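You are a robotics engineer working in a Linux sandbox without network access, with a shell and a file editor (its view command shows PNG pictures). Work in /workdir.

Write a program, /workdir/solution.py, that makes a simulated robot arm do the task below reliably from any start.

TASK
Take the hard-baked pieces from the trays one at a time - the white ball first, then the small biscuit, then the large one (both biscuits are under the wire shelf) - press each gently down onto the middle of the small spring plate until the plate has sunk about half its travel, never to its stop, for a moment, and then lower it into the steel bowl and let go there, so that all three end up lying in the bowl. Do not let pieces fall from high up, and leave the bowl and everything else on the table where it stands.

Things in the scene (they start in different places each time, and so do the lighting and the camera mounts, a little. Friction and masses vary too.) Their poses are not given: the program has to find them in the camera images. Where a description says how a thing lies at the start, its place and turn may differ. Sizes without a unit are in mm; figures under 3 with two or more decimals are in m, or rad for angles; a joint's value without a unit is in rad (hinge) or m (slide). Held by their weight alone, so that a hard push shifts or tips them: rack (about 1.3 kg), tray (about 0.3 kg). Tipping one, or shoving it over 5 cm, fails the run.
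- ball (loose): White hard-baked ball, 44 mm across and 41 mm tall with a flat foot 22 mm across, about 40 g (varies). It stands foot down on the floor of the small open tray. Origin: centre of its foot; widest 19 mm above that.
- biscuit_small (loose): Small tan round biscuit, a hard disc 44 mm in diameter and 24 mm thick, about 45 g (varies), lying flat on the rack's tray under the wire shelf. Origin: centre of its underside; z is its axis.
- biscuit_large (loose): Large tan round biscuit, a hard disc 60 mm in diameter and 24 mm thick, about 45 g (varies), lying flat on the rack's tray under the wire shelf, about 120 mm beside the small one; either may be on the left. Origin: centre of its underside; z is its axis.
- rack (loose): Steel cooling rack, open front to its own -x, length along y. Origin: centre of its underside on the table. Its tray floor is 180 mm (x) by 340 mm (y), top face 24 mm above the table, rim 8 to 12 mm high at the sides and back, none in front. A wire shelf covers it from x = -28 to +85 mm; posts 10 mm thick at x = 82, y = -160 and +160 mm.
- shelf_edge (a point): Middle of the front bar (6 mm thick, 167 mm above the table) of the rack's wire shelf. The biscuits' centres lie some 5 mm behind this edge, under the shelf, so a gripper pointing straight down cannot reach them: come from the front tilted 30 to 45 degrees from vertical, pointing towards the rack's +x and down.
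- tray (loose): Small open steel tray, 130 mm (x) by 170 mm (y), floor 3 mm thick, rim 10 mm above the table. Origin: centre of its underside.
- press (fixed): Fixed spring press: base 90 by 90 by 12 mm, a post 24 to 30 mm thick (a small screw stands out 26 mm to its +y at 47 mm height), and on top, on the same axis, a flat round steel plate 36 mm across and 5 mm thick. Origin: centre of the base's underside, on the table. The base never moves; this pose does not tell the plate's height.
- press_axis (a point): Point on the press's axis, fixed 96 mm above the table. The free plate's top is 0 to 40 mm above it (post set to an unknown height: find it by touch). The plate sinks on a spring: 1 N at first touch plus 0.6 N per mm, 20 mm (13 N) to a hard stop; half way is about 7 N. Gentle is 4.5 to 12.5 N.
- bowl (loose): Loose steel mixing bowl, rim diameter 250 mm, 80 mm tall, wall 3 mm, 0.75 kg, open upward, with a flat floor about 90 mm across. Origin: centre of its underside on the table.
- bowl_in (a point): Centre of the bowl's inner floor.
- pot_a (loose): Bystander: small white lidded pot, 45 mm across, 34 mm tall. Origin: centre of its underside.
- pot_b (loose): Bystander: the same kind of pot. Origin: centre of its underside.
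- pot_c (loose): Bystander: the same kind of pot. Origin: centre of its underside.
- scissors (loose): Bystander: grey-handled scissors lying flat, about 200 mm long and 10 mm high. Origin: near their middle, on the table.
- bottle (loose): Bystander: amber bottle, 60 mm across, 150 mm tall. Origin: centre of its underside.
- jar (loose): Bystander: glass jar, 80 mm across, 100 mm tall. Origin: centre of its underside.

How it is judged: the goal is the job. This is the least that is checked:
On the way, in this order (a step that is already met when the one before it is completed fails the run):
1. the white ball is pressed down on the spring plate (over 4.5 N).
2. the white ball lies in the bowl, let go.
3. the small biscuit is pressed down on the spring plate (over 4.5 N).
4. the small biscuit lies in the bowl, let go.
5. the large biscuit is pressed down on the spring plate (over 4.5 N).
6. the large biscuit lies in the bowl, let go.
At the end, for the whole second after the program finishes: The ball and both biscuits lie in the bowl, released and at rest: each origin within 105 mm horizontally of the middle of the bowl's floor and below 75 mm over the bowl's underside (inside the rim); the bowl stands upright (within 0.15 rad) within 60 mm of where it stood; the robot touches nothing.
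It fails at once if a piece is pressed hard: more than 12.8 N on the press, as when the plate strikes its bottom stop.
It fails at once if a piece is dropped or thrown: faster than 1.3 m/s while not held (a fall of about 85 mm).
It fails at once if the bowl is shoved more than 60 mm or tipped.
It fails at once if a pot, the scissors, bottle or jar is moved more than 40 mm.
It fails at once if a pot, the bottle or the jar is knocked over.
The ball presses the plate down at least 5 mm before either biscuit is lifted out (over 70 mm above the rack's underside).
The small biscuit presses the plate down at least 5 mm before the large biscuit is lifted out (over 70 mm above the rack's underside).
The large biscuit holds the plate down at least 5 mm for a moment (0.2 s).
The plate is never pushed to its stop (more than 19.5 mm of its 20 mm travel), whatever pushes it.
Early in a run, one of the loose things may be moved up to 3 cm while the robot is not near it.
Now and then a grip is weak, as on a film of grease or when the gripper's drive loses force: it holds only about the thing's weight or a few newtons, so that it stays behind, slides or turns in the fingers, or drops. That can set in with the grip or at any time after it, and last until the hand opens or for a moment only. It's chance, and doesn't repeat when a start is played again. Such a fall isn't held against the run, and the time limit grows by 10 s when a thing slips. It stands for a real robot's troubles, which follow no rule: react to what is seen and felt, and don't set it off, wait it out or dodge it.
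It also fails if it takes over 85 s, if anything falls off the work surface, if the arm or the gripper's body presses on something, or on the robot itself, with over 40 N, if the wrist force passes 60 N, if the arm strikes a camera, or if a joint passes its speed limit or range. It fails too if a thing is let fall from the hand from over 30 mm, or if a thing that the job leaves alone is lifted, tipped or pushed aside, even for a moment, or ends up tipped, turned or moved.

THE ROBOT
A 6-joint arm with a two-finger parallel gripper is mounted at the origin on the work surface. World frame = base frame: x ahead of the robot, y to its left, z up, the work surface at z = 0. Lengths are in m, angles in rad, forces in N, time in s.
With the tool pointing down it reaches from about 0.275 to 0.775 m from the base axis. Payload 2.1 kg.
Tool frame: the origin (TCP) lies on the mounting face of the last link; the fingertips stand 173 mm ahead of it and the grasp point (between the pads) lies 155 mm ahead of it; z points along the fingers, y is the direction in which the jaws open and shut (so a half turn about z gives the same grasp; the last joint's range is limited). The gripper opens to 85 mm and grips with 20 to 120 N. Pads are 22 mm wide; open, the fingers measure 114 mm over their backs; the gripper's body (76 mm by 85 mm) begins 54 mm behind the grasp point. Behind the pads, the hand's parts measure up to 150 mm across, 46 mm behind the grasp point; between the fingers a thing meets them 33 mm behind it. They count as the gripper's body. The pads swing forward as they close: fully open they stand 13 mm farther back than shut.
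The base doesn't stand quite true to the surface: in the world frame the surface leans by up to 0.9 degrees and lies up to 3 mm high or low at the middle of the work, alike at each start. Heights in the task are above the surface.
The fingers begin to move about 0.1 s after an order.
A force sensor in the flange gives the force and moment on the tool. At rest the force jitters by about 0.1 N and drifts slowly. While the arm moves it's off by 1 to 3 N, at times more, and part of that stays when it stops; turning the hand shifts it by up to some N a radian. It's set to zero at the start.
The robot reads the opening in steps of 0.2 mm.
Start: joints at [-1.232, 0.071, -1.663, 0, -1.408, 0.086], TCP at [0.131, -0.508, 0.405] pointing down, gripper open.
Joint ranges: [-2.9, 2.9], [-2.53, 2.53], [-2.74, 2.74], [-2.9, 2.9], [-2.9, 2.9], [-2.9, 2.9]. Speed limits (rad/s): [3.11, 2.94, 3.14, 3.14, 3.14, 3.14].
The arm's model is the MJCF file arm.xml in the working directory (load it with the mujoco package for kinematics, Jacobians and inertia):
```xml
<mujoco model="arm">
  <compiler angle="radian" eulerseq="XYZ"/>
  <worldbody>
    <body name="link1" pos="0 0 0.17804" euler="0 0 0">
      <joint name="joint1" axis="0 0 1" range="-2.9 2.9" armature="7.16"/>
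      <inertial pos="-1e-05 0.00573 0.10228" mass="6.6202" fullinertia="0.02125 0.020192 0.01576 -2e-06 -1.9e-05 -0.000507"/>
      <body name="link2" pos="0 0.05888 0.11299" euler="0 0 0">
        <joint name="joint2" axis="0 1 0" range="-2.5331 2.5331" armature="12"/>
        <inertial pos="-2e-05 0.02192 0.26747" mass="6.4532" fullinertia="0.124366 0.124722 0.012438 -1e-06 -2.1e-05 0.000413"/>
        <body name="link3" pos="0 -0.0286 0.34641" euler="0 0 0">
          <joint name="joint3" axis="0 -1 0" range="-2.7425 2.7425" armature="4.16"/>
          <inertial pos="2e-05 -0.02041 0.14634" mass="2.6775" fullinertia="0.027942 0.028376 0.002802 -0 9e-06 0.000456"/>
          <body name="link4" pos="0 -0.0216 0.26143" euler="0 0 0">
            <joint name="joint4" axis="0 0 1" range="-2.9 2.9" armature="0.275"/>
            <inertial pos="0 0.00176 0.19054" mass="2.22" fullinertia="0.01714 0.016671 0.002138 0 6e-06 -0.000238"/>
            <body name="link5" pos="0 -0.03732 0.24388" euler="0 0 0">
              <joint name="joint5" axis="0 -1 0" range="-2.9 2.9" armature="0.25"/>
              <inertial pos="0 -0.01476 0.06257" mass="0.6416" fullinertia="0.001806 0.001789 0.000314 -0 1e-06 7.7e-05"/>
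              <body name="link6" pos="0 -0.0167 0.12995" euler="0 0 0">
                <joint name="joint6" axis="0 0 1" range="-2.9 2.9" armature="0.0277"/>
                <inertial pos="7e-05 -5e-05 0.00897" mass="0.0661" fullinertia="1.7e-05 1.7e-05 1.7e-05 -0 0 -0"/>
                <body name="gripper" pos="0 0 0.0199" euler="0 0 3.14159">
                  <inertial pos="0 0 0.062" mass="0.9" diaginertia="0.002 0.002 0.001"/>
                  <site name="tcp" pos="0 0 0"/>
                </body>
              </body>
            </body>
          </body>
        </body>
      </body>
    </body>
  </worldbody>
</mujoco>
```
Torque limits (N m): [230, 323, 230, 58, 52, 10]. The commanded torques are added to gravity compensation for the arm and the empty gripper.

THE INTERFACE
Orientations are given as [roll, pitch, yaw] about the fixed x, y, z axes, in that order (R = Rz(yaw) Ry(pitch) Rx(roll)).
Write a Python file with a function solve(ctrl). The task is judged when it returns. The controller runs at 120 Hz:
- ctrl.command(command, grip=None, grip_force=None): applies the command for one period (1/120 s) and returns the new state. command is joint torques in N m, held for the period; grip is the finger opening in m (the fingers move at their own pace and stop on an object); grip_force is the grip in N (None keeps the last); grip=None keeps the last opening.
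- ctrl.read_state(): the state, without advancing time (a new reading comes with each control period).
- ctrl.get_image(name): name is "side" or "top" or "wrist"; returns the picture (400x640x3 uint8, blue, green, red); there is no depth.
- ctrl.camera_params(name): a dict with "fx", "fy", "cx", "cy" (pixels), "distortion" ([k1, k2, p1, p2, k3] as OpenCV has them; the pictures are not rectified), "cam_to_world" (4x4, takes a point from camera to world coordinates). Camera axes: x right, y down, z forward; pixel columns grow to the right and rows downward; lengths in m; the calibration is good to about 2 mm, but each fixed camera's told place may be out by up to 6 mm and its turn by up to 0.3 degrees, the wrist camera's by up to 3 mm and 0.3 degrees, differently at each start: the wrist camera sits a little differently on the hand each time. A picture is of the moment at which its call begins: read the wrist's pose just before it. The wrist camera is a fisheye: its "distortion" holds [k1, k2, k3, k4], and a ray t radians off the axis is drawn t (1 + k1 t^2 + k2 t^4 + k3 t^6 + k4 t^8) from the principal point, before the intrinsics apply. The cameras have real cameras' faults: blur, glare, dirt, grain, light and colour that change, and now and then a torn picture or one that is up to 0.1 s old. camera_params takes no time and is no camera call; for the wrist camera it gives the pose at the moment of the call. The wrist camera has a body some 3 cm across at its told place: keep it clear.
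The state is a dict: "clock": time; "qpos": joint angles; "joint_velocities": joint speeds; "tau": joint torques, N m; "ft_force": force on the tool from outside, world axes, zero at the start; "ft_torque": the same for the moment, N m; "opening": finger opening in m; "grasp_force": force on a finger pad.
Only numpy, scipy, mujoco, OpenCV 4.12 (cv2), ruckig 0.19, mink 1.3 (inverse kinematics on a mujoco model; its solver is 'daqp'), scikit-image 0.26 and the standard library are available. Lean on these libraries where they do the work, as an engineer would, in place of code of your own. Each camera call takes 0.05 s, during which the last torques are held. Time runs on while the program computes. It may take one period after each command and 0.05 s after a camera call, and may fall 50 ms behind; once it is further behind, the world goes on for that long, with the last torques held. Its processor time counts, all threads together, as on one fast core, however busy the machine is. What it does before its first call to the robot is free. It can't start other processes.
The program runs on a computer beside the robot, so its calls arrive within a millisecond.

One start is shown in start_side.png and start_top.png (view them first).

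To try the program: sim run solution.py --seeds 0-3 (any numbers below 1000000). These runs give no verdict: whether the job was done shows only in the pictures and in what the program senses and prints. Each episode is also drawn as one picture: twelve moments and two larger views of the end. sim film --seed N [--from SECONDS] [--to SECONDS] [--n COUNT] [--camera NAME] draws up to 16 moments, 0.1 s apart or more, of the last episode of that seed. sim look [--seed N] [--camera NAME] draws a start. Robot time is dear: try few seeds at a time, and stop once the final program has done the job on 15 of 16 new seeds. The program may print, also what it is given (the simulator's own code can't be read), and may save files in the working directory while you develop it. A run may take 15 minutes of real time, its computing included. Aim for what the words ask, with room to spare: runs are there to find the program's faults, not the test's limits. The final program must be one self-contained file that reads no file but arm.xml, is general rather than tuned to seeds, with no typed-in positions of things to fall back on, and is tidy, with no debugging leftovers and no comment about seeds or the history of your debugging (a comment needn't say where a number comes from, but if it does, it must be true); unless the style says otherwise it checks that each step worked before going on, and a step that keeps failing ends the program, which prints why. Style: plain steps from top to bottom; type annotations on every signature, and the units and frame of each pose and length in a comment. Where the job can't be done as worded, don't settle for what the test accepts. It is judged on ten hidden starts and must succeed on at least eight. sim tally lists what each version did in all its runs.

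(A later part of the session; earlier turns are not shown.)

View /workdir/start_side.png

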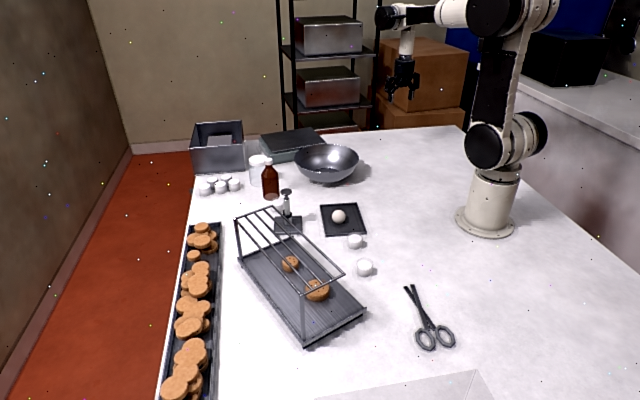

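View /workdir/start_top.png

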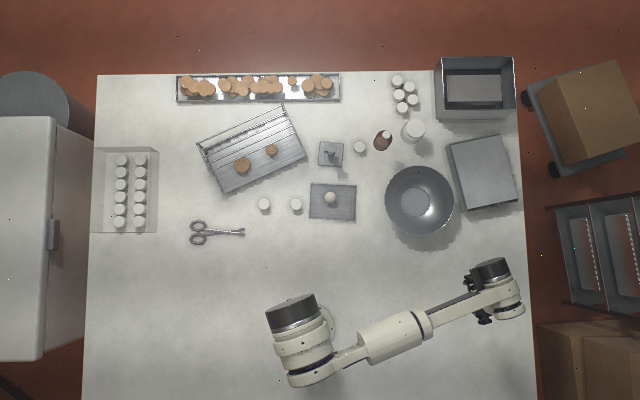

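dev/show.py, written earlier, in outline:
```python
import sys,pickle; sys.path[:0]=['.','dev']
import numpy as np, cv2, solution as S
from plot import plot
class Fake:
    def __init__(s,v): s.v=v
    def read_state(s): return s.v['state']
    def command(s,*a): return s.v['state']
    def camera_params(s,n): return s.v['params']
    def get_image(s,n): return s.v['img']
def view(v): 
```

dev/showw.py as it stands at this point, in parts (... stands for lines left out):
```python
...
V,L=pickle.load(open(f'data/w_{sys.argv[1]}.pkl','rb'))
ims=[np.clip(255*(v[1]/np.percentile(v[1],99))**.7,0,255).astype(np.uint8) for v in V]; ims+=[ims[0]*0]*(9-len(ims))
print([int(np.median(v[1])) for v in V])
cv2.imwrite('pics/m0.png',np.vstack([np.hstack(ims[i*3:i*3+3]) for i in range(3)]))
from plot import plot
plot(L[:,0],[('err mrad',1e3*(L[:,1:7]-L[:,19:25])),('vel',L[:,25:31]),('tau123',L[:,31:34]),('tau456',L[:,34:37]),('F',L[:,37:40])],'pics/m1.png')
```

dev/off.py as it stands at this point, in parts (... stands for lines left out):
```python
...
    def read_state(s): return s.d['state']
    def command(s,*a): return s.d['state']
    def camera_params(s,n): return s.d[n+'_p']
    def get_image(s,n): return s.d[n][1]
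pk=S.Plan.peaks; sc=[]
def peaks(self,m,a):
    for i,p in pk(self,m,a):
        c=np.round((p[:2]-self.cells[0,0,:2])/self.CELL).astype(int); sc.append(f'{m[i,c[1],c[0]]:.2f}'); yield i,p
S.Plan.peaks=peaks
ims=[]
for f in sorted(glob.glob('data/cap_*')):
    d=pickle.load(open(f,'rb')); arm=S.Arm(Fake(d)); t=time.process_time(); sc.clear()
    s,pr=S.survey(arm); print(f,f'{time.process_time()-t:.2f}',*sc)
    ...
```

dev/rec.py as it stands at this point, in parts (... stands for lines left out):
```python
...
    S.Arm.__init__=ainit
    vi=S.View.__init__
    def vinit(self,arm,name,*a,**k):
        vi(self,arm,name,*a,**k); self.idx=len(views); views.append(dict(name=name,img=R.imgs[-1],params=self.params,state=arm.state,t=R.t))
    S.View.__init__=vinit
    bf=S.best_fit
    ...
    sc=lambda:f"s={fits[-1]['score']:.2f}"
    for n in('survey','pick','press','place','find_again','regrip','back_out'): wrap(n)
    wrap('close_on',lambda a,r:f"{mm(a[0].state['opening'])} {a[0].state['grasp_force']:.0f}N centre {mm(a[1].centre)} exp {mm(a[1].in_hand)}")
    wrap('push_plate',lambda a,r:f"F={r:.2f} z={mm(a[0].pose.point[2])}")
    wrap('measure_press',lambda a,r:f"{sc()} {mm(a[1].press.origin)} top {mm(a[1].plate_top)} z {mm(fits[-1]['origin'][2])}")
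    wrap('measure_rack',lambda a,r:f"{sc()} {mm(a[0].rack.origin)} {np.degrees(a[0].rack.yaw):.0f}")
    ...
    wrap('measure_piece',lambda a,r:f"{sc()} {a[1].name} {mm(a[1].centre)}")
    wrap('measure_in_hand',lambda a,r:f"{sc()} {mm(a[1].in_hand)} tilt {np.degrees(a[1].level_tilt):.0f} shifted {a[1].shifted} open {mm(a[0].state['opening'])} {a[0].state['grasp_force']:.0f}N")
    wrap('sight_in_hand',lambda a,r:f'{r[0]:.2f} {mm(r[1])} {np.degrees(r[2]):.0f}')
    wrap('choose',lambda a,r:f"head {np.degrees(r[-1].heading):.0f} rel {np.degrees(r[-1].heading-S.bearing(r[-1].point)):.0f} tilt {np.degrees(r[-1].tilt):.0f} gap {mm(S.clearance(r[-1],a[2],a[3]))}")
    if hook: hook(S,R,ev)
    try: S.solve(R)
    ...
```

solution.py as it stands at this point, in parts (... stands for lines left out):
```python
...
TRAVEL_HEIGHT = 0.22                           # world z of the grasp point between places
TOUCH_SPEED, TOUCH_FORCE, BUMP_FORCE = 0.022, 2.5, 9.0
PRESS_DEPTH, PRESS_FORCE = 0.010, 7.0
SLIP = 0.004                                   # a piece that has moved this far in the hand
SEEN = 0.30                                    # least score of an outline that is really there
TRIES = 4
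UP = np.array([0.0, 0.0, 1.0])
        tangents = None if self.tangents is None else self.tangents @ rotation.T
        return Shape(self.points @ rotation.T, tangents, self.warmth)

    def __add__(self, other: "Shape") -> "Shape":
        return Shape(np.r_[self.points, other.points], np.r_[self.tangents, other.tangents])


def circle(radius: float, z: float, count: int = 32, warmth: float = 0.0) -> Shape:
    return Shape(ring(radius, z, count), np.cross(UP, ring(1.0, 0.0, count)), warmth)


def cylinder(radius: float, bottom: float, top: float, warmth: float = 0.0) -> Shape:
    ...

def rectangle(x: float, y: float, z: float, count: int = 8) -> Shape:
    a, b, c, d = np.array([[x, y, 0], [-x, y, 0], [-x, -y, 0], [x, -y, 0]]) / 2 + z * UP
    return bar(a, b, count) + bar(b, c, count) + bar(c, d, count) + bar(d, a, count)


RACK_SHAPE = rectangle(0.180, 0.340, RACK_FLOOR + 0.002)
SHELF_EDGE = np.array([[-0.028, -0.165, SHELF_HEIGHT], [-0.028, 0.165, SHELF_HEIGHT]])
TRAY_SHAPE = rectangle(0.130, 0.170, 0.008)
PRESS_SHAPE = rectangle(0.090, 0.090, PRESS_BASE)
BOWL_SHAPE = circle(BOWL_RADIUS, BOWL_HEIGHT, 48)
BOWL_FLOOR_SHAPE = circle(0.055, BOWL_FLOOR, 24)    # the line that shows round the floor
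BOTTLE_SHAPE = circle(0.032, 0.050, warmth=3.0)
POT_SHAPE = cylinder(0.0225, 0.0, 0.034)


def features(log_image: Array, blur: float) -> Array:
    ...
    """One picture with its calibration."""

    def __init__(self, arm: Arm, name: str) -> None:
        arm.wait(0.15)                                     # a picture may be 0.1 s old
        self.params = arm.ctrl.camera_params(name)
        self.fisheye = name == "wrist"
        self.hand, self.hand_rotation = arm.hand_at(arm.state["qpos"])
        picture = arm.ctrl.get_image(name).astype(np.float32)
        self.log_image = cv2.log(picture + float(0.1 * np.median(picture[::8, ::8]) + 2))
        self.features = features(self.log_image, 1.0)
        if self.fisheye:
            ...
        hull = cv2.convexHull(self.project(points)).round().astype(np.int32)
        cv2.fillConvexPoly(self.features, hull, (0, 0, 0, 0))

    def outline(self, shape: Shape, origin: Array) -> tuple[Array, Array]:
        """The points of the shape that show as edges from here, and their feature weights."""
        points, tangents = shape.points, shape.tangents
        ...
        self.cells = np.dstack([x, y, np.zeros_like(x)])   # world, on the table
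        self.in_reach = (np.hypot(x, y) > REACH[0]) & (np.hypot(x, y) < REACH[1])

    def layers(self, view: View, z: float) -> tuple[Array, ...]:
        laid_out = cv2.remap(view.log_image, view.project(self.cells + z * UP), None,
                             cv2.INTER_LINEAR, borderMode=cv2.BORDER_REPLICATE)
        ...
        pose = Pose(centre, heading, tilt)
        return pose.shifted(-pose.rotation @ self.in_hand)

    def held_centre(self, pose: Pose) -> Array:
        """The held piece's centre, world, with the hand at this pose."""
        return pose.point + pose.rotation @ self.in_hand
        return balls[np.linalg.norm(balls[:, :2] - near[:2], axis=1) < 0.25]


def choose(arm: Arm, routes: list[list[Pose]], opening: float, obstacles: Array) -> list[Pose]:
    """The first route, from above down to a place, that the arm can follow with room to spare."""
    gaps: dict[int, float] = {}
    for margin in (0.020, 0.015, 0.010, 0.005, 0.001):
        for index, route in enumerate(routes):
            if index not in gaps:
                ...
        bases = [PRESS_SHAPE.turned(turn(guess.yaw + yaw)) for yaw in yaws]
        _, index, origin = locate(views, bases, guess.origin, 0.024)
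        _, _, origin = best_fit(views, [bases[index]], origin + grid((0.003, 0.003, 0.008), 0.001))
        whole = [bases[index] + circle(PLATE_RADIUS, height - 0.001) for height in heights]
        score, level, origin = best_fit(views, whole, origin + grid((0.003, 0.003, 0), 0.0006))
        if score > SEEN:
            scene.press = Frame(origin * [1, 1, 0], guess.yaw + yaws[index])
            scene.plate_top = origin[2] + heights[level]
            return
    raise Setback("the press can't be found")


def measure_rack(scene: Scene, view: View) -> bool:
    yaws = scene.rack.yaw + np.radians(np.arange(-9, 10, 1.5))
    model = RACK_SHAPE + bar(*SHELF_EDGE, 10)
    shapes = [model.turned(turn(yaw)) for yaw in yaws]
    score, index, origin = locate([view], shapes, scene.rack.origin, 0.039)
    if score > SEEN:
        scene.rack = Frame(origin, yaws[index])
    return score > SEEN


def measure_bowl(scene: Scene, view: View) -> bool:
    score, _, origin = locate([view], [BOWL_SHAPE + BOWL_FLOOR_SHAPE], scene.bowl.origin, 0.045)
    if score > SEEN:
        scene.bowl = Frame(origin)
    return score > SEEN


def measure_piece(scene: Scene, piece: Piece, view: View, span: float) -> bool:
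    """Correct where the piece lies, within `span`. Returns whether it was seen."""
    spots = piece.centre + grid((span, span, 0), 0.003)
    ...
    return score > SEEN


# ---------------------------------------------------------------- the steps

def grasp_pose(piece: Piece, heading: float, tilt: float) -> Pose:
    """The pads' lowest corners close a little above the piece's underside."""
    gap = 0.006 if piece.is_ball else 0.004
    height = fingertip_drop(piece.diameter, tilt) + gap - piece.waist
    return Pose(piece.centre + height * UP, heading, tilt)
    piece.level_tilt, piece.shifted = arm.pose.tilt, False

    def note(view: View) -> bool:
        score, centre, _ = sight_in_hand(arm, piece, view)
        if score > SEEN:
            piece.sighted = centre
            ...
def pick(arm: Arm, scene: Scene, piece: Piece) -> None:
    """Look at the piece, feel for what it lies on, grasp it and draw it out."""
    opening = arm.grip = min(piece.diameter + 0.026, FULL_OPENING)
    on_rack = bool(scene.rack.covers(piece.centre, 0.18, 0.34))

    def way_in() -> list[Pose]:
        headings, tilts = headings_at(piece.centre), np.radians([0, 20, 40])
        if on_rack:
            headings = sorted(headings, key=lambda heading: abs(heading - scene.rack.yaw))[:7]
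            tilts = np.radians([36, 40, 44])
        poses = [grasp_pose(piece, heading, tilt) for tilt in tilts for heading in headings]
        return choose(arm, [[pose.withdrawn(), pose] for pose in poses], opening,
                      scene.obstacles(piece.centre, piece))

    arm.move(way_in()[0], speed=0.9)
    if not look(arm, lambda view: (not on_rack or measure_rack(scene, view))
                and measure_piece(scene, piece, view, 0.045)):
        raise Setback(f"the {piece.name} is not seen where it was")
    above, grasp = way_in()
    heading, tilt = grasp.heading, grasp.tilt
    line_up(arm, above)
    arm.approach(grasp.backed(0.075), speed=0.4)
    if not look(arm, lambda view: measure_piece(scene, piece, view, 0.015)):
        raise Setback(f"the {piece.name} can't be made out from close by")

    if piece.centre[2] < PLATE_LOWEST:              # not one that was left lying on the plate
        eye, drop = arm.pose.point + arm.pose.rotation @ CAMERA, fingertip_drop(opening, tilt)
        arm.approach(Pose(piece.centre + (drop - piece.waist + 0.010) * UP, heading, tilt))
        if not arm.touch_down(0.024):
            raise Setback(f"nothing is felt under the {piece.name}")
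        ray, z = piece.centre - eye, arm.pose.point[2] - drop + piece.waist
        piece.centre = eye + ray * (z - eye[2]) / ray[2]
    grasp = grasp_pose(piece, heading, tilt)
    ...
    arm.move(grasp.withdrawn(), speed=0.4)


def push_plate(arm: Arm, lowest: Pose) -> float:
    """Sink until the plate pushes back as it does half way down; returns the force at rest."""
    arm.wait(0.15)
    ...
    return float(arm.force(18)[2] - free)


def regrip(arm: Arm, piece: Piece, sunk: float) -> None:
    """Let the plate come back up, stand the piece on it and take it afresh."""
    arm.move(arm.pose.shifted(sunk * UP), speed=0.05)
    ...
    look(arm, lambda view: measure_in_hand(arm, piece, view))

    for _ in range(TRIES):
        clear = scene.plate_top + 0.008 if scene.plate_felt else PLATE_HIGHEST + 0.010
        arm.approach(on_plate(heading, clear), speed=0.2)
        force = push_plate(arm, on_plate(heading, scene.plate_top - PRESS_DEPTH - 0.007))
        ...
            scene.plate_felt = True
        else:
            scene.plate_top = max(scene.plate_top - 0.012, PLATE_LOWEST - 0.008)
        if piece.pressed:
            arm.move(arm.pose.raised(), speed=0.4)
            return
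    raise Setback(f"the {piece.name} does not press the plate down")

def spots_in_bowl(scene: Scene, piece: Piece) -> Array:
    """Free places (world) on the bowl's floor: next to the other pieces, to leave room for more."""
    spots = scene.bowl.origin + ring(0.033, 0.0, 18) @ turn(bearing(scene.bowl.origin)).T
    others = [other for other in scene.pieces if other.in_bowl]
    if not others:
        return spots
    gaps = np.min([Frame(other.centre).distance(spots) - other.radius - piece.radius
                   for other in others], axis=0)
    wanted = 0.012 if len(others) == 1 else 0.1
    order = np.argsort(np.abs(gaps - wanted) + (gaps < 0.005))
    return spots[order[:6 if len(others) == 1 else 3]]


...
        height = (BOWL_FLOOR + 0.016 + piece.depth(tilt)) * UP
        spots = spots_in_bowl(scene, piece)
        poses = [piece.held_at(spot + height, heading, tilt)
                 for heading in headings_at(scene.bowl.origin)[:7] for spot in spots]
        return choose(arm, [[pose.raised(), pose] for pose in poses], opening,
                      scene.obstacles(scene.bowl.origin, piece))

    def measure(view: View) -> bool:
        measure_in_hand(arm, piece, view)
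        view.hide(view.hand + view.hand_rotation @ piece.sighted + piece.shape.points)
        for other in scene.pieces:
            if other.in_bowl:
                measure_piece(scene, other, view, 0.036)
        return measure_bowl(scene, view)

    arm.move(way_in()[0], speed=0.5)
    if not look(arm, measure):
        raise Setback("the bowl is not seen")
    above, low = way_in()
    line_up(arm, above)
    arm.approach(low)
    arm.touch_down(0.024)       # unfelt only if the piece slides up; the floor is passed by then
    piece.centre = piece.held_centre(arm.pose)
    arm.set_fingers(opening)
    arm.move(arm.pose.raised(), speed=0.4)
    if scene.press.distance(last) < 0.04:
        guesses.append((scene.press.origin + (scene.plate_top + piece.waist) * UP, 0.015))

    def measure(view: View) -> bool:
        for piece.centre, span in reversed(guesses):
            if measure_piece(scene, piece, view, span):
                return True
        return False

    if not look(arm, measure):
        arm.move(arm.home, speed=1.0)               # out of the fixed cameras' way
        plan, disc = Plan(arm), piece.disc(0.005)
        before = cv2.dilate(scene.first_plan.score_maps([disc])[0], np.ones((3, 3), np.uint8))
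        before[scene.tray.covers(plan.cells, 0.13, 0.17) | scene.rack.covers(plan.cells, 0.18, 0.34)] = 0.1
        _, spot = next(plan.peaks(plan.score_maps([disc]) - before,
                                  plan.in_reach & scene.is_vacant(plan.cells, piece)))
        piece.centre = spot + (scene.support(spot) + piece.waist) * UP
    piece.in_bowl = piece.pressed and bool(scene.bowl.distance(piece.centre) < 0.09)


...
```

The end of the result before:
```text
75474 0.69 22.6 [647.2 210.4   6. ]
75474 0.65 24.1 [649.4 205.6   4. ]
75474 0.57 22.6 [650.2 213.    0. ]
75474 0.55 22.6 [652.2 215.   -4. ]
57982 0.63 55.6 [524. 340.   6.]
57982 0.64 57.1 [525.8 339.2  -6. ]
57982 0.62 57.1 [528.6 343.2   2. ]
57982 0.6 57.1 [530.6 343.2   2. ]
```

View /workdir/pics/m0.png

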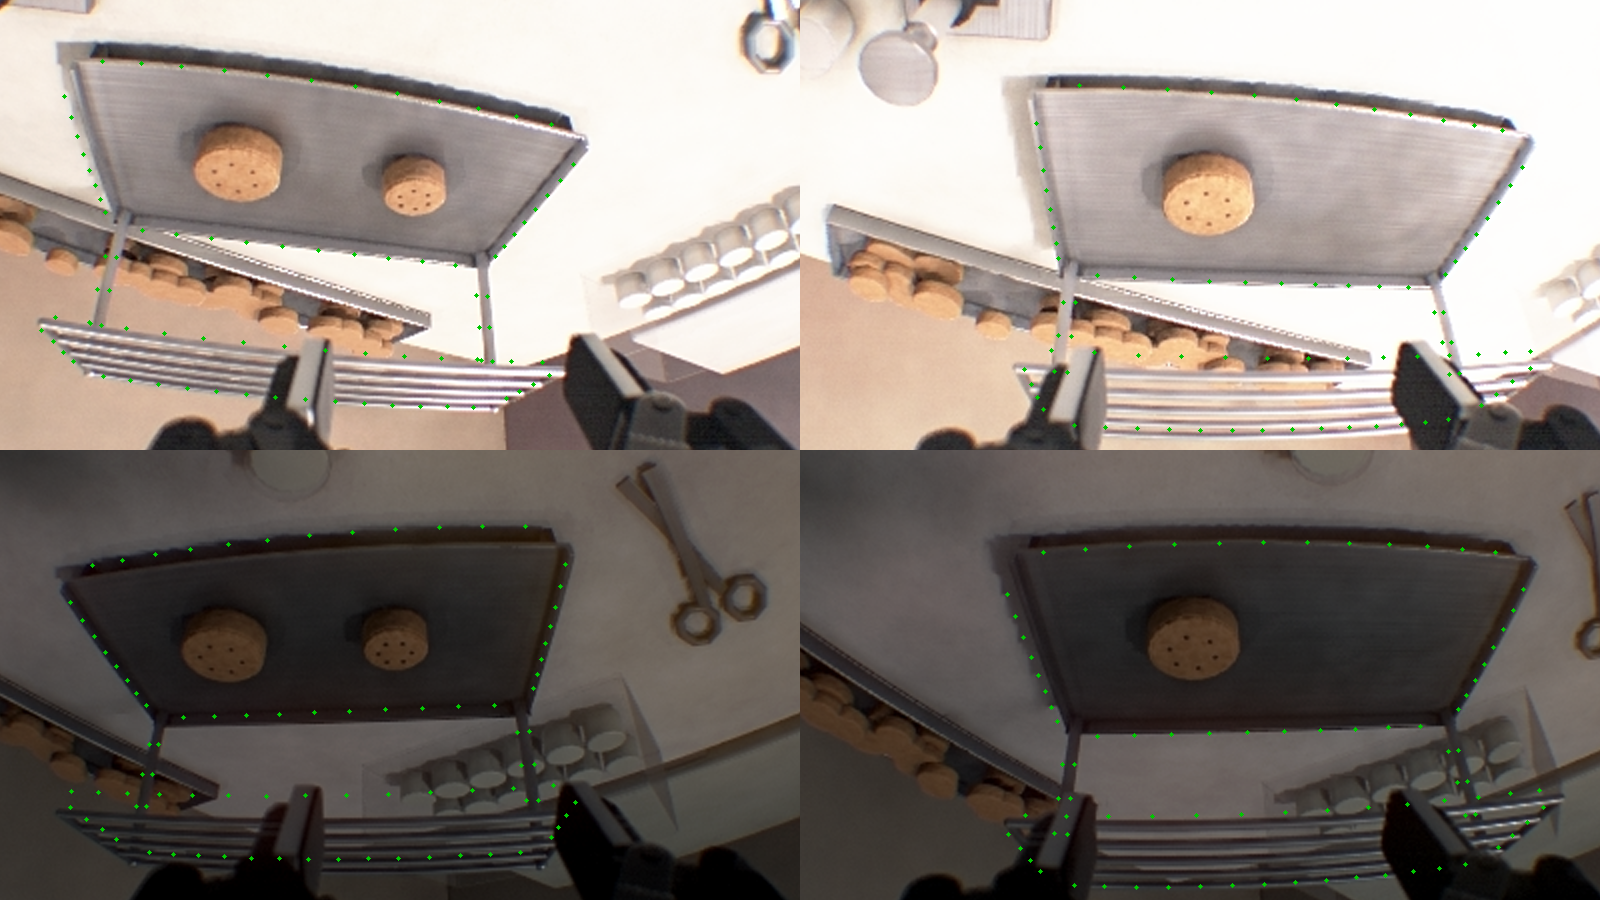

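```bash
cd /workdir; cat > dev/t2.py <<'E'
import sys; sys.path[:0]=['.','dev']
from show import *
np.set_printoptions(precision=2,suppress=True,linewidth=200)
from solution import *
ball=Piece('b',.044,.041,True); sm=Piece('s',.044,.024); lg=Piece('l',.06,.024)
ims=[]
for k in sys.argv[1:]:
    D=load(k)
    for vi in (2,3,4):
        v=D['views'][vi]; V=view(v); eye=v['params']['cam_to_world'][:3,3]*[1,1,0]
        G=eye+grid((.2,.2,0),.004)+[0,0,.02]; s=V.scores(replace(ball.shape,warmth=0.),G); im=v['img'].copy(); im=np.clip(im*(180/np.median(im)),0,255).astype(np.uint8)
        for n in range(5):
            p=G[s.argmax()]; s[np.linalg.norm(G-p,axis=1)<.04]=-1
            sb,_,pb=locate([V],[ball.shape],p,.006); s0,_,_=locate([V],[replace(ball.shape,warmth=0.)],p,.006); sp,_,pp=locate([V],[POT_SHAPE],p*[1,1,0],.009)
            u=V.project(pb[None])[0].astype(int)
            cv2.circle(im,tuple(u.tolist()),2,(0,0,255),-1); cv2.putText(im,f'{sb*100:.0f} {s0*100:.0f} {sp*100:.0f}',(int(u[0])-30,int(u[1])-22),0,.45,(255,0,0),1,cv2.LINE_AA)
        ims.append(im)
cv2.imwrite('pics/m0.png',np.vstack([np.hstack(ims[i:i+3]) for i in range(0,len(ims),3)]))
E
python dev/t2.py 75474 57982
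```

View /workdir/pics/m0.png

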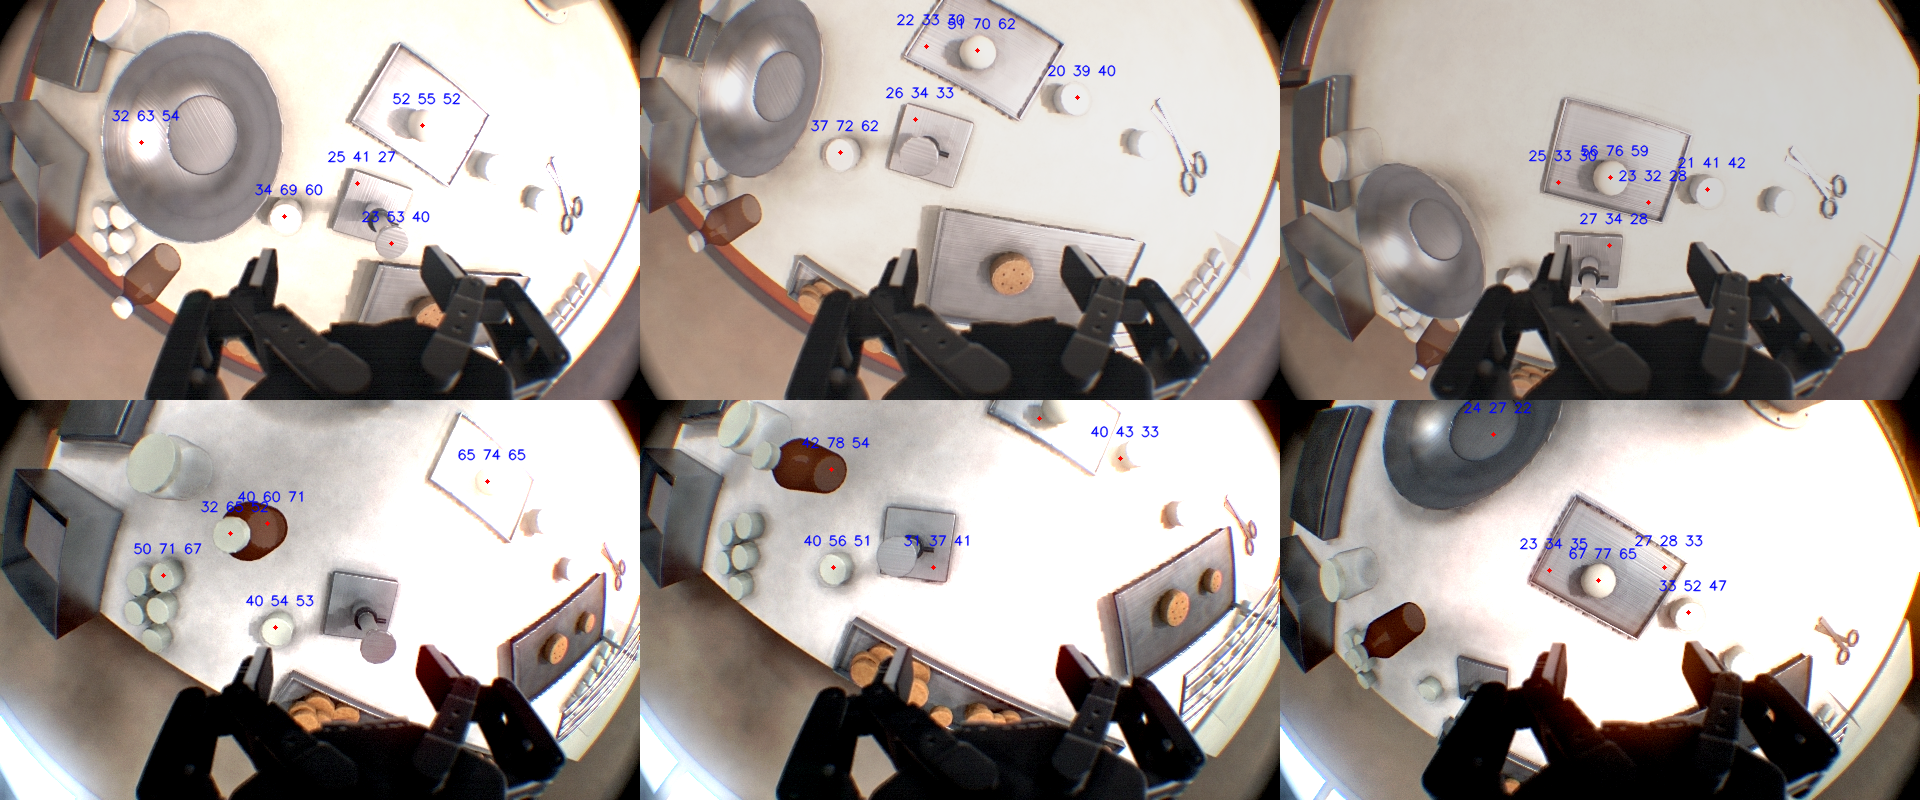

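```bash
cd /workdir; cat > dev/t3.py <<'E'
import glob,pickle,numpy as np,cv2
out=[]
for f in sorted(glob.glob('data/cap_*')):
    d=pickle.load(open(f,'rb')); r=[]
    for n in('top','side'):
        I=np.array([cv2.blur(i,(5,5)) for i in d[n]],float); m=np.median(I,0); e=np.abs(I-m).mean((1,2,3)); r+=[e.round(1)]
        if e.max()>4: out.append(np.hstack(d[n]))
    print(f,*r)
if out: cv2.imwrite('pics/m0.png',np.vstack(out[:4]))
E
python dev/t3.py; sed -i 's/^ims=\[\]/ims=[]; ts=S.Plan.tan_share\ndef t2(s,c): r=ts(s,c); sc.append(f"[{r:.2f}]"); return r\nS.Plan.tan_share=t2/; s#pics/m0.png#pics/m1.png#' dev/off.py; python dev/off.py
```

View /workdir/pics/m0.png

```text
data/cap_54768.pkl [2.4 4.8 0. ] [1.5 2.3 0.6]
data/cap_57982.pkl [0.1 0.1 0.1] [1.8 2.8 0.7]
data/cap_59040.pkl [ 0.8  4.4 11.7] [1.9 2.6 1. ]
data/cap_64950.pkl [ 3.8 14.   9.5] [13.7 20.3  5.3]
data/cap_65404.pkl [0.  3.6 9.8] [1.9 2.9 0.7]
data/cap_67929.pkl [2.  0.1 0.1] [0.4 0.5 0.3]
data/cap_68351.pkl [1.1 1.  7.1] [0.8 1.1 0.3]
data/cap_69415.pkl [0.8 2.1 1.5] [0.2 0.3 0.1]
data/cap_75474.pkl [2.3 3.3 0. ] [0. 0. 0.]
data/cap_77565.pkl [0.2 0.2 0.2] [ 8.7 12.5  3.4]
data/cap_82445.pkl [9.3 0.3 0.4] [0.2 0.2 0.2]
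data/cap_89135.pkl [14.7  4.5 17.7] [0.9 1.3 0.4]
data/cap_89932.pkl [1.2 4.5 2.9] [0.1 0.1 0.1]
data/cap_92273.pkl [ 1.5  0.3 10.5] [0.2 0.3 0.1]
data/cap_94795.pkl [0.2 0.2 0.2] [5.3 8.4 2.3]
data/cap_95097.pkl [1.3 3.  7.6] [4.2 6.6 1.8]
data/cap_54768.pkl 1.33 0.73 0.76 0.77 0.62 0.41 0.34 0.34 0.72 0.69 [0.19] [0.33] 0.56
Traceback (most recent call last):
  File "/workdir/dev/off.py", line 24, in <module>
    P=[s.bowl.to_world(S.BOWL_SHAPE.points),s.rack.to_world(S.RACK_SHAPE.points),s.tray.to_world(S.TRAY_SHAPE.points),s.press.to_world(S.PRESS_SHAPE.points)]+[p.centre+S.ring(p.radius,0,12) for p in s.pieces]+[o+S.ring(r,0,12) for o,r,h in s.bystanders]
                                                                                                                                                                                                                                                ^^^^^^^^^^^^
AttributeError: 'Scene' object has no attribute 'bystanders'
```

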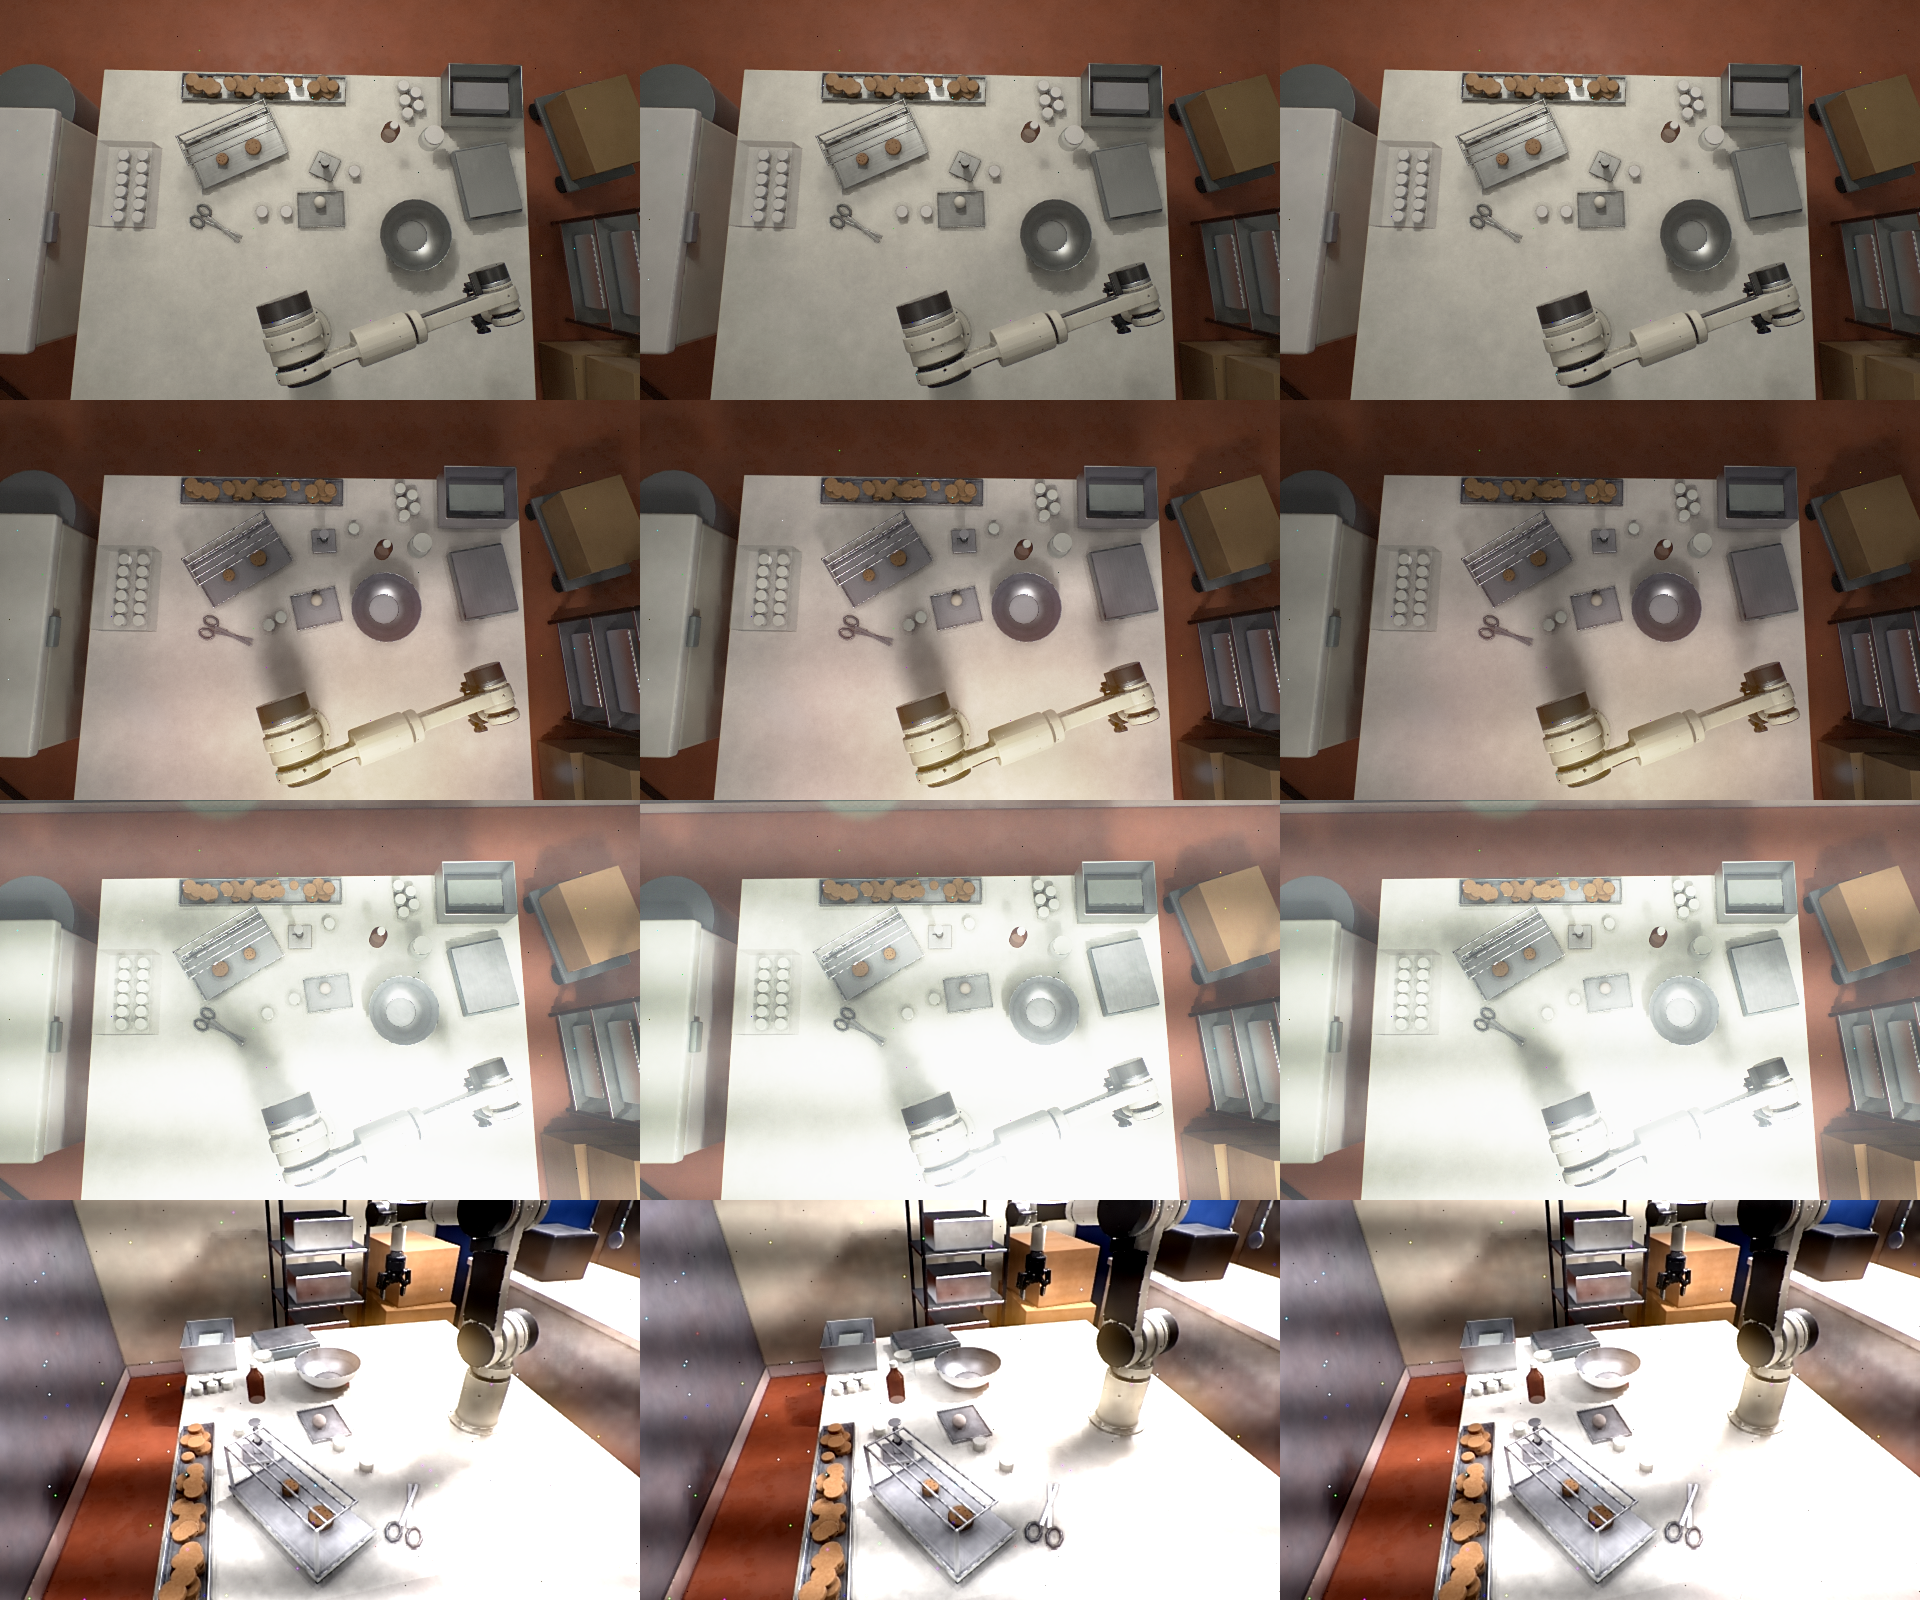

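```bash
cd /workdir; python - <<'E'
s=open('solution.py').read()
def rep(a,b,n=1):
    global s
    assert s.count(a)>=1,a
    s=s.replace(a,b)
def cut(a,b,new=''):
    global s
    i=s.index(a); j=s.index(b,i); s=s[:i]+new+s[j:]
rep('''        picture = arm.ctrl.get_image(name).astype(np.float32)
''','''        a, b, c = (arm.ctrl.get_image(name) for _ in range(3))      # their median drops a bad one
        picture = np.clip(a, np.minimum(b, c), np.maximum(b, c)).astype(np.float32)
''')
rep("arm.wait(0.15)                                     # a picture","arm.wait(0.1)                                      # a picture")
cut("SHELF_EDGE =","TRAY_SHAPE",'''RACK_FRONT_SHAPE = reduce(add, [                    # the rack as it shows from the open side
    bar([-0.09, -0.17, 0.022], [-0.09, 0.17, 0.022], 12),
    bar([0.09, -0.17, 0.034], [0.09, 0.17, 0.034], 10),
    *(bar([-0.09, y, 0.033], [0.09, y, 0.033], 8) for y in (-0.17, 0.17)),
    *(bar([0.082, y, 0.04], [0.082, y, 0.16], 3) for y in (-0.165, -0.155, 0.155, 0.165)),
    *(bar([x, -0.17, SHELF_HEIGHT], [x, 0.17, SHELF_HEIGHT], 14) for x in (-0.030, 0.087)),
    *(bar([-0.028, y, SHELF_HEIGHT], [0.085, y, SHELF_HEIGHT], 4) for y in (-0.166, 0.166)),
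])
''')
rep("RACK_FRONT_SHAPE = reduce(add, [ ","RACK_FRONT_SHAPE = joined(       ")
rep("(-0.166, 0.166)),\n])","(-0.166, 0.166)),\n)")
cut("\n    def __add__","\n\ndef circle",'''

def joined(*wires: Shape) -> Shape:
    return Shape(np.vstack([w.points for w in wires]), np.vstack([w.tangents for w in wires]))
''')
rep("return bar(a, b, count) + bar(b, c, count) + bar(c, d, count) + bar(d, a, count)","return joined(bar(a, b, count), bar(b, c, count), bar(c, d, count), bar(d, a, count))")
rep("[bases[index] + circle(PLATE_RADIUS, height - 0.001) for","[joined(bases[index], circle(PLATE_RADIUS, height - 0.001)) for")
rep("    score, _, origin = locate([view], [BOWL_SHAPE + BOWL_FLOOR_SHAPE], scene","    shape = joined(BOWL_SHAPE, BOWL_FLOOR_SHAPE)\n    score, _, origin = locate([view], [shape], scene")
rep("POT_SHAPE = cylinder(0.0225, 0.0, 0.034)\n","")
rep("        if score > SEEN:\n            scene.press","        if score > SURE:\n            scene.press")
rep("SEEN = 0.30                                    # least score of an outline that is really there","SEEN, SURE = 0.28, 0.38                        # least score of an expected, and an unexpected, outline")
cut("def measure_rack","def measure_bowl",'''def measure_rack(scene: Scene, view: View) -> bool:
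    yaws = scene.rack.yaw + np.radians(np.arange(-8, 9, 2))
    shapes = [RACK_FRONT_SHAPE.turned(turn(yaw)) for yaw in yaws]
    _, _, origin = best_fit([view], shapes, scene.rack.origin + grid((0.04, 0.04, 0), 0.004))
    score, index, origin = best_fit([view], shapes, origin + grid((0.006, 0.006, 0.004), 0.002))
    if score > SEEN:
        scene.rack = Frame(origin * [1, 1, 0], yaws[index])
    return score > SEEN


''')
cut("def measure_piece","# ---------------------------------------------------------------- the steps",'''def measure_piece(scene: Scene, piece: Piece, view: View, span: float, least: float = SEEN) -> bool:
    """Correct where the piece lies, within `span`. Returns whether it was seen."""
    spots = piece.centre + grid((span, span, 0), 0.003)
    support = scene.support(spots)
    if piece.centre[2] < PLATE_LOWEST:
        spots[:, 2] += support - scene.support(piece.centre)
    allowed = scene.is_vacant(spots, piece)
    if piece.is_ball and span > NARROW:             # on the bare table a pot looks just like it
        allowed &= support > 0
    if not allowed.any():
        return False
    _, _, rough = best_fit([view], [piece.shape], spots[allowed])
    score, _, centre = locate([view], [piece.shape], rough, 0.003)
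    if score > least:
        piece.centre = centre
    return score > least


def sight_in_hand(arm: Arm, piece: Piece, view: View, slide: float,
                  slant: float) -> tuple[float, Array, float]:
    """Match the held piece, allowing it so much sliding and turning between the pads.

    Returns the score, its centre (hand frame) and its turn. One picture tells distance poorly, so
    it is only taken to slide the way that its weight or the plate push it.
    """
    slants = np.zeros(1) if piece.is_ball else grid((slant, 0, 0), 0.14)[:, 0]
    lean = piece.level_tilt - arm.pose.tilt
    shapes = [piece.shape.turned(turn(arm.pose.heading, lean + angle)) for angle in slants]
    centre = view.hand + view.hand_rotation @ piece.sighted
    axes = turn(arm.pose.heading, lean).T
    score, index, centre = best_fit([view], shapes, centre + grid((0, 0.004, slide), 0.001) @ axes)
    return score, (centre - view.hand) @ view.hand_rotation, float(slants[index])


def measure_in_hand(arm: Arm, piece: Piece, view: View) -> bool:
    """Follow any sliding or turning of the held piece. Returns whether it was seen."""
    if not arm.is_holding():
        raise Setback(f"the {piece.name} has left the fingers")
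    unmoved, _, _ = sight_in_hand(arm, piece, view, 0.003, 0.14)
    score, centre, slant = sight_in_hand(arm, piece, view, 0.022, 0.84)
    if score > max(SEEN, 1.25 * unmoved):
        piece.slide((centre - piece.sighted) * [1, 0, 1])
        piece.level_tilt += slant
    return score > SEEN


''')
rep('''    def held_centre(''','''    def slide(self, offset: Array) -> None:
        """Note that it has moved by this much, hand frame."""
        self.in_hand, self.sighted, self.shifted = self.in_hand + offset, self.sighted + offset, True

    def held_centre(''')
rep("score, centre, _ = sight_in_hand(arm, piece, view)","score, centre, _ = sight_in_hand(arm, piece, view, 0.007, 0.0)")
rep("gap = 0.006 if piece.is_ball else 0.004","gap = 0.008 if piece.is_ball else 0.006")
rep("SLIP = 0.004 ","NARROW = 0.021                                 # a search too narrow to take in a neighbour\nSLIP = 0.004 ")
rep('''    def outline(self''','''    def clutter(self, points: Array) -> float:
        """How much edge shows at these world points."""
        samples = cv2.remap(self.features, self.project(points[None]), None, cv2.INTER_LINEAR)
        return float(np.hypot(samples[..., 0], samples[..., 1]).mean())

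    def outline(self''')
rep('''    def layers(self''','''    def subtract(self, earlier: "Plan") -> None:
        """Keep only what has changed."""
        for view, old in zip(self.views, earlier.views):
            view.log_image = view.log_image - old.log_image

    def layers(self''')
# choose
rep('''def choose(arm: Arm, routes: list[list[Pose]], opening: float, obstacles: Array) -> list[Pose]:''','''def choose(arm: Arm, routes: list[list[Pose]], opening: float, obstacles: Array,
           enough: float = 0.020) -> list[Pose]:''')
rep("for margin in (0.020, 0.015, 0.010, 0.005, 0.001):","for margin in np.linspace(enough, 0.0005, 6):")
# pick
cut("    on_rack = bool(","    heading, tilt = grasp.heading",'''    on_rack = bool(scene.rack.covers(piece.centre, 0.18, 0.34))
    on_table = scene.support(piece.centre) == 0
    headings, tilts = list(headings_at(piece.centre)), np.radians([0, 20, 40])
    if on_rack:
        headings = sorted(headings, key=lambda heading: abs(heading - scene.rack.yaw))[:7]
        tilts = np.radians([38, 41, 44])

    def way_in() -> list[Pose]:
        poses = [grasp_pose(piece, heading, tilt) for tilt in tilts for heading in headings]
        return choose(arm, [[pose.withdrawn(), pose] for pose in poses], opening,
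                      scene.obstacles(piece.centre, piece))

    def measure(view: View) -> bool:
        if on_rack and not measure_rack(scene, view):
            return False
        if not measure_piece(scene, piece, view, NARROW if on_table else 0.045):
            return False
        if on_table:                                # put the fingers down where the table is bare
            finger = grid((0.018, 0.015, 0), 0.003) + [0, opening / 2 + 0.012, 0]
            headings.sort(key=lambda heading: view.clutter(
                Frame(piece.centre, heading).to_world(np.r_[finger, -finger])))
        return True

    arm.move(way_in()[0], speed=0.9)
    if not look(arm, measure):
        raise Setback(f"the {piece.name} is not seen where it was")
    above, grasp = way_in()
''')
cut("def push_plate","def regrip",'''def push_plate(arm: Arm, lowest: Pose) -> tuple[float, float]:
    """Sink until the plate pushes back as it does half way down, but no lower than `lowest`.

    Returns the force at rest, and how much farther the hand sank than the spring explains.
    """
    arm.wait(0.15)
    free, light, light_z = arm.force(18)[2], PLATE_PRELOAD + 0.8, arm.pose.point[2]

    def half_way() -> bool:
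        nonlocal light_z
        force = arm.force(6)[2] - free
        if force < light:
            light_z = arm.hand_at(arm.state["qpos"])[0][2]
        return force > PRESS_FORCE - 0.1

    arm.move(lowest, TOUCH_SPEED, half_way)
    arm.wait(0.3)
    force = float(arm.force(18)[2] - free)
    return force, light_z - arm.pose.point[2] - max(force - light, 0) / PLATE_RATE


''')
cut("        clear = scene.plate_top","        if piece.pressed:\n            arm.move",'''        clear = scene.plate_top + 0.010 if scene.plate_felt else PLATE_HIGHEST + 0.012
        arm.approach(on_plate(heading, clear), speed=0.2)
        force, slid = push_plate(arm, on_plate(heading, scene.plate_top - PRESS_DEPTH - 0.007))
        sunk = max(force - PLATE_PRELOAD, 0) / PLATE_RATE
        top = arm.pose.point[2] - on_plate(heading, -sunk).point[2]
        if scene.plate_felt:
            slid = max(slid, scene.plate_top - top - 0.002)
        look(arm, lambda view: measure_in_hand(arm, piece, view))
        if slid > SLIP and not piece.shifted:
            piece.slide(slid * UP @ arm.pose.rotation)
        piece.pressed = force > PRESS_FORCE - 1.2 and not piece.shifted
        if piece.shifted:
            regrip(arm, piece, sunk)
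        elif force > TOUCH_FORCE:
            scene.plate_top, scene.plate_felt = top, True
        else:
            scene.plate_top = max(scene.plate_top - 0.012, PLATE_LOWEST - 0.008)
''')
rep("ring(0.033, 0.0, 18)","ring(0.035, 0.0, 18)")
rep("wanted = 0.012 if","wanted = 0.010 if")
rep("return spots[order[:6 if len(others) == 1 else 3]]","return spots[order[:5]]")
rep('''                 for heading in headings_at(scene.bowl.origin)[:7] for spot in spots]''','''                 for spot in spots for heading in headings_at(scene.bowl.origin)[:7]]''')
rep('''                      scene.obstacles(scene.bowl.origin, piece))''','''                      scene.obstacles(scene.bowl.origin, piece), enough=0.008)''')
cut("    def measure(view: View) -> bool:\n        for piece.centre","    piece.in_bowl = piece.pressed",'''    def measure(view: View) -> bool:
        for centre, span in reversed(guesses):
            piece.centre = centre
            if measure_piece(scene, piece, view, span, SURE if piece.is_ball else 1.3 * SURE):
                return True
        return False

    if not look(arm, measure):
        arm.move(arm.home, speed=1.0)               # out of the fixed cameras' way
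        plan, disc = Plan(arm), [piece.disc(0.005)]
        gain = plan.score_maps(disc) - scene.first_plan.score_maps(disc)
        plan.subtract(scene.first_plan)
        _, spot = next(plan.peaks(plan.score_maps(disc) + gain,
                                  plan.in_reach & scene.is_vacant(plan.cells, piece)))
        piece.centre = spot + (scene.support(spot) + piece.waist) * UP
''')
open('solution.py','w').write(s)
s=open('dev/rec.py').read()
rep('''f"F={r:.2f} z=''','''f"F={r[0]:.2f} excess={mm(r[1])} z=''')
rep("img=R.imgs[-1]","img=np.clip(R.imgs[-1],np.minimum(*R.imgs[-3:-1]),np.maximum(*R.imgs[-3:-1]))")
rep("def get_image(s,n):\n        im=s.c.get_image(n); s.imgs.append(im)","def get_image(s,n):\n        im=s.c.get_image(n); s.imgs=s.imgs[-2:]+[im]")
rep("    wrap('choose'","    f0=S.Arm.touch_down\n    def td(a,d):\n        z=a.pose.point[2]; r=f0(a,d); ev.append(f'{R.t:5.1f}-{R.t:5.1f} touch {r} after {mm(z-a.pose.point[2])}'); return r\n    S.Arm.touch_down=td\n    wrap('choose'")
open('dev/rec.py','w').write(s)
s=open('dev/off.py').read()
rep("[o+S.ring(r,0,12) for o,r,h in s.bystanders]","[s.bottle.origin+S.ring(.04,0,12)]")
rep("def get_image(s,n): return s.d[n][1]","k=0\n    def get_image(s,n): s.k+=1; return s.d[n][s.k%3]")
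open('dev/off.py','w').write(s)
E
python dev/off.py; sim run dev/rec.py --seeds 2-5
```

```text
data/cap_54768.pkl 2.39 0.73 0.76 0.77 0.62 0.41 0.34 0.35 0.71 0.69 [0.19] [0.33] 0.56
data/cap_57982.pkl 1.92 0.91 0.78 0.80 0.70 0.44 0.38 0.50 0.77 0.75 [0.34] [0.20] 0.65
data/cap_59040.pkl 1.52 0.72 0.67 0.82 0.51 0.43 0.41 0.46 0.72 0.72 [0.31] [0.18] 0.51
data/cap_64950.pkl 1.94 0.56 0.56 0.69 0.42 0.34 0.28 0.40 0.69 0.66 [0.18] [0.30] 0.52
data/cap_65404.pkl 1.70 0.77 0.75 0.70 0.56 0.40 0.36 0.48 0.85 0.80 [0.32] [0.18] 0.32
data/cap_67929.pkl 1.67 0.82 0.70 0.74 0.74 0.36 0.31 0.53 0.68 0.66 [0.19] [0.34] 0.54
data/cap_68351.pkl 1.97 0.72 0.74 0.65 0.43 0.36 0.35 0.58 0.79 0.74 [0.34] [0.19] 0.32
data/cap_69415.pkl 1.71 0.76 0.78 0.87 0.71 0.40 0.38 0.67 0.74 0.74 [0.33] [0.19] 0.58
data/cap_75474.pkl 1.88 0.75 0.76 0.72 0.65 0.42 0.35 0.51 0.73 0.68 [0.18] [0.30] 0.33
data/cap_77565.pkl 2.28 0.76 0.76 0.72 0.45 0.42 0.38 0.58 0.75 0.72 [0.34] [0.19] 0.56
data/cap_82445.pkl 1.52 0.79 0.73 0.81 0.72 0.42 0.34 0.34 0.72 0.68 [0.32] [0.18] 0.53
data/cap_89135.pkl 1.91 0.67 0.67 0.81 0.53 0.37 0.29 0.54 0.72 0.70 [0.33] [0.18] 0.50
data/cap_89932.pkl 1.95 0.72 0.73 0.78 0.67 0.42 0.37 0.62 0.76 0.71 [0.34] [0.19] 0.56
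data/cap_92273.pkl 2.46 0.73 0.71 0.77 0.66 0.41 0.41 0.49 0.72 0.69 [0.30] [0.16] 0.58
data/cap_94795.pkl 1.72 0.84 0.77 0.82 0.71 0.37 0.33 0.70 0.79 0.75 [0.35] [0.20] 0.55
data/cap_95097.pkl 1.24 0.80 0.71 0.80 0.51 0.41 0.37 0.59 0.78 0.73 [0.30] [0.18] 0.60
seed 2: ran (52.88 s, 0.53 s of it while the program computed)
  peaks (forces smoothed over 0.04 s; joint_speed as a share of its limit): {'wrist_N': 14.25, 'joint_speed': 0.72}
  printed:
    All three pieces are pressed and lie in the bowl.
    key 69415 end 51.425 | 
seed 3: ran (53.35 s, 0.47 s of it while the program computed)
  peaks (forces smoothed over 0.04 s; joint_speed as a share of its limit): {'wrist_N': 12.4, 'joint_speed': 0.71}
  printed:
    All three pieces are pressed and lie in the bowl.
    key 82445 end 51.9 | 
seed 4: ran (52.08 s, 0.55 s of it while the program computed)
  peaks (forces smoothed over 0.04 s; joint_speed as a share of its limit): {'wrist_N': 12.52, 'joint_speed': 0.71}
  printed:
    All three pieces are pressed and lie in the bowl.
    key 59040 end 50.625 | 
seed 5: ran (58.28 s, 0.46 s of it while the program computed)
  peaks (forces smoothed over 0.04 s; joint_speed as a share of its limit): {'wrist_N': 10.78, 'joint_speed': 0.72}
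  printed:
    Setback: the small biscuit slid in the fingers
    All three pieces are pressed and lie in the bowl.
    key 67929 end 56.8333 |  18.8- 26.0 pick SETBACK the small biscuit slid in the fingers
seed 2 drawn, picture: /workdir/pics/film_24_2.png
seed 3 drawn, picture: /workdir/pics/film_24_3.png
seed 4 drawn, picture: /workdir/pics/film_24_4.png
seed 5 drawn, picture: /workdir/pics/film_24_5.png
4 run
```

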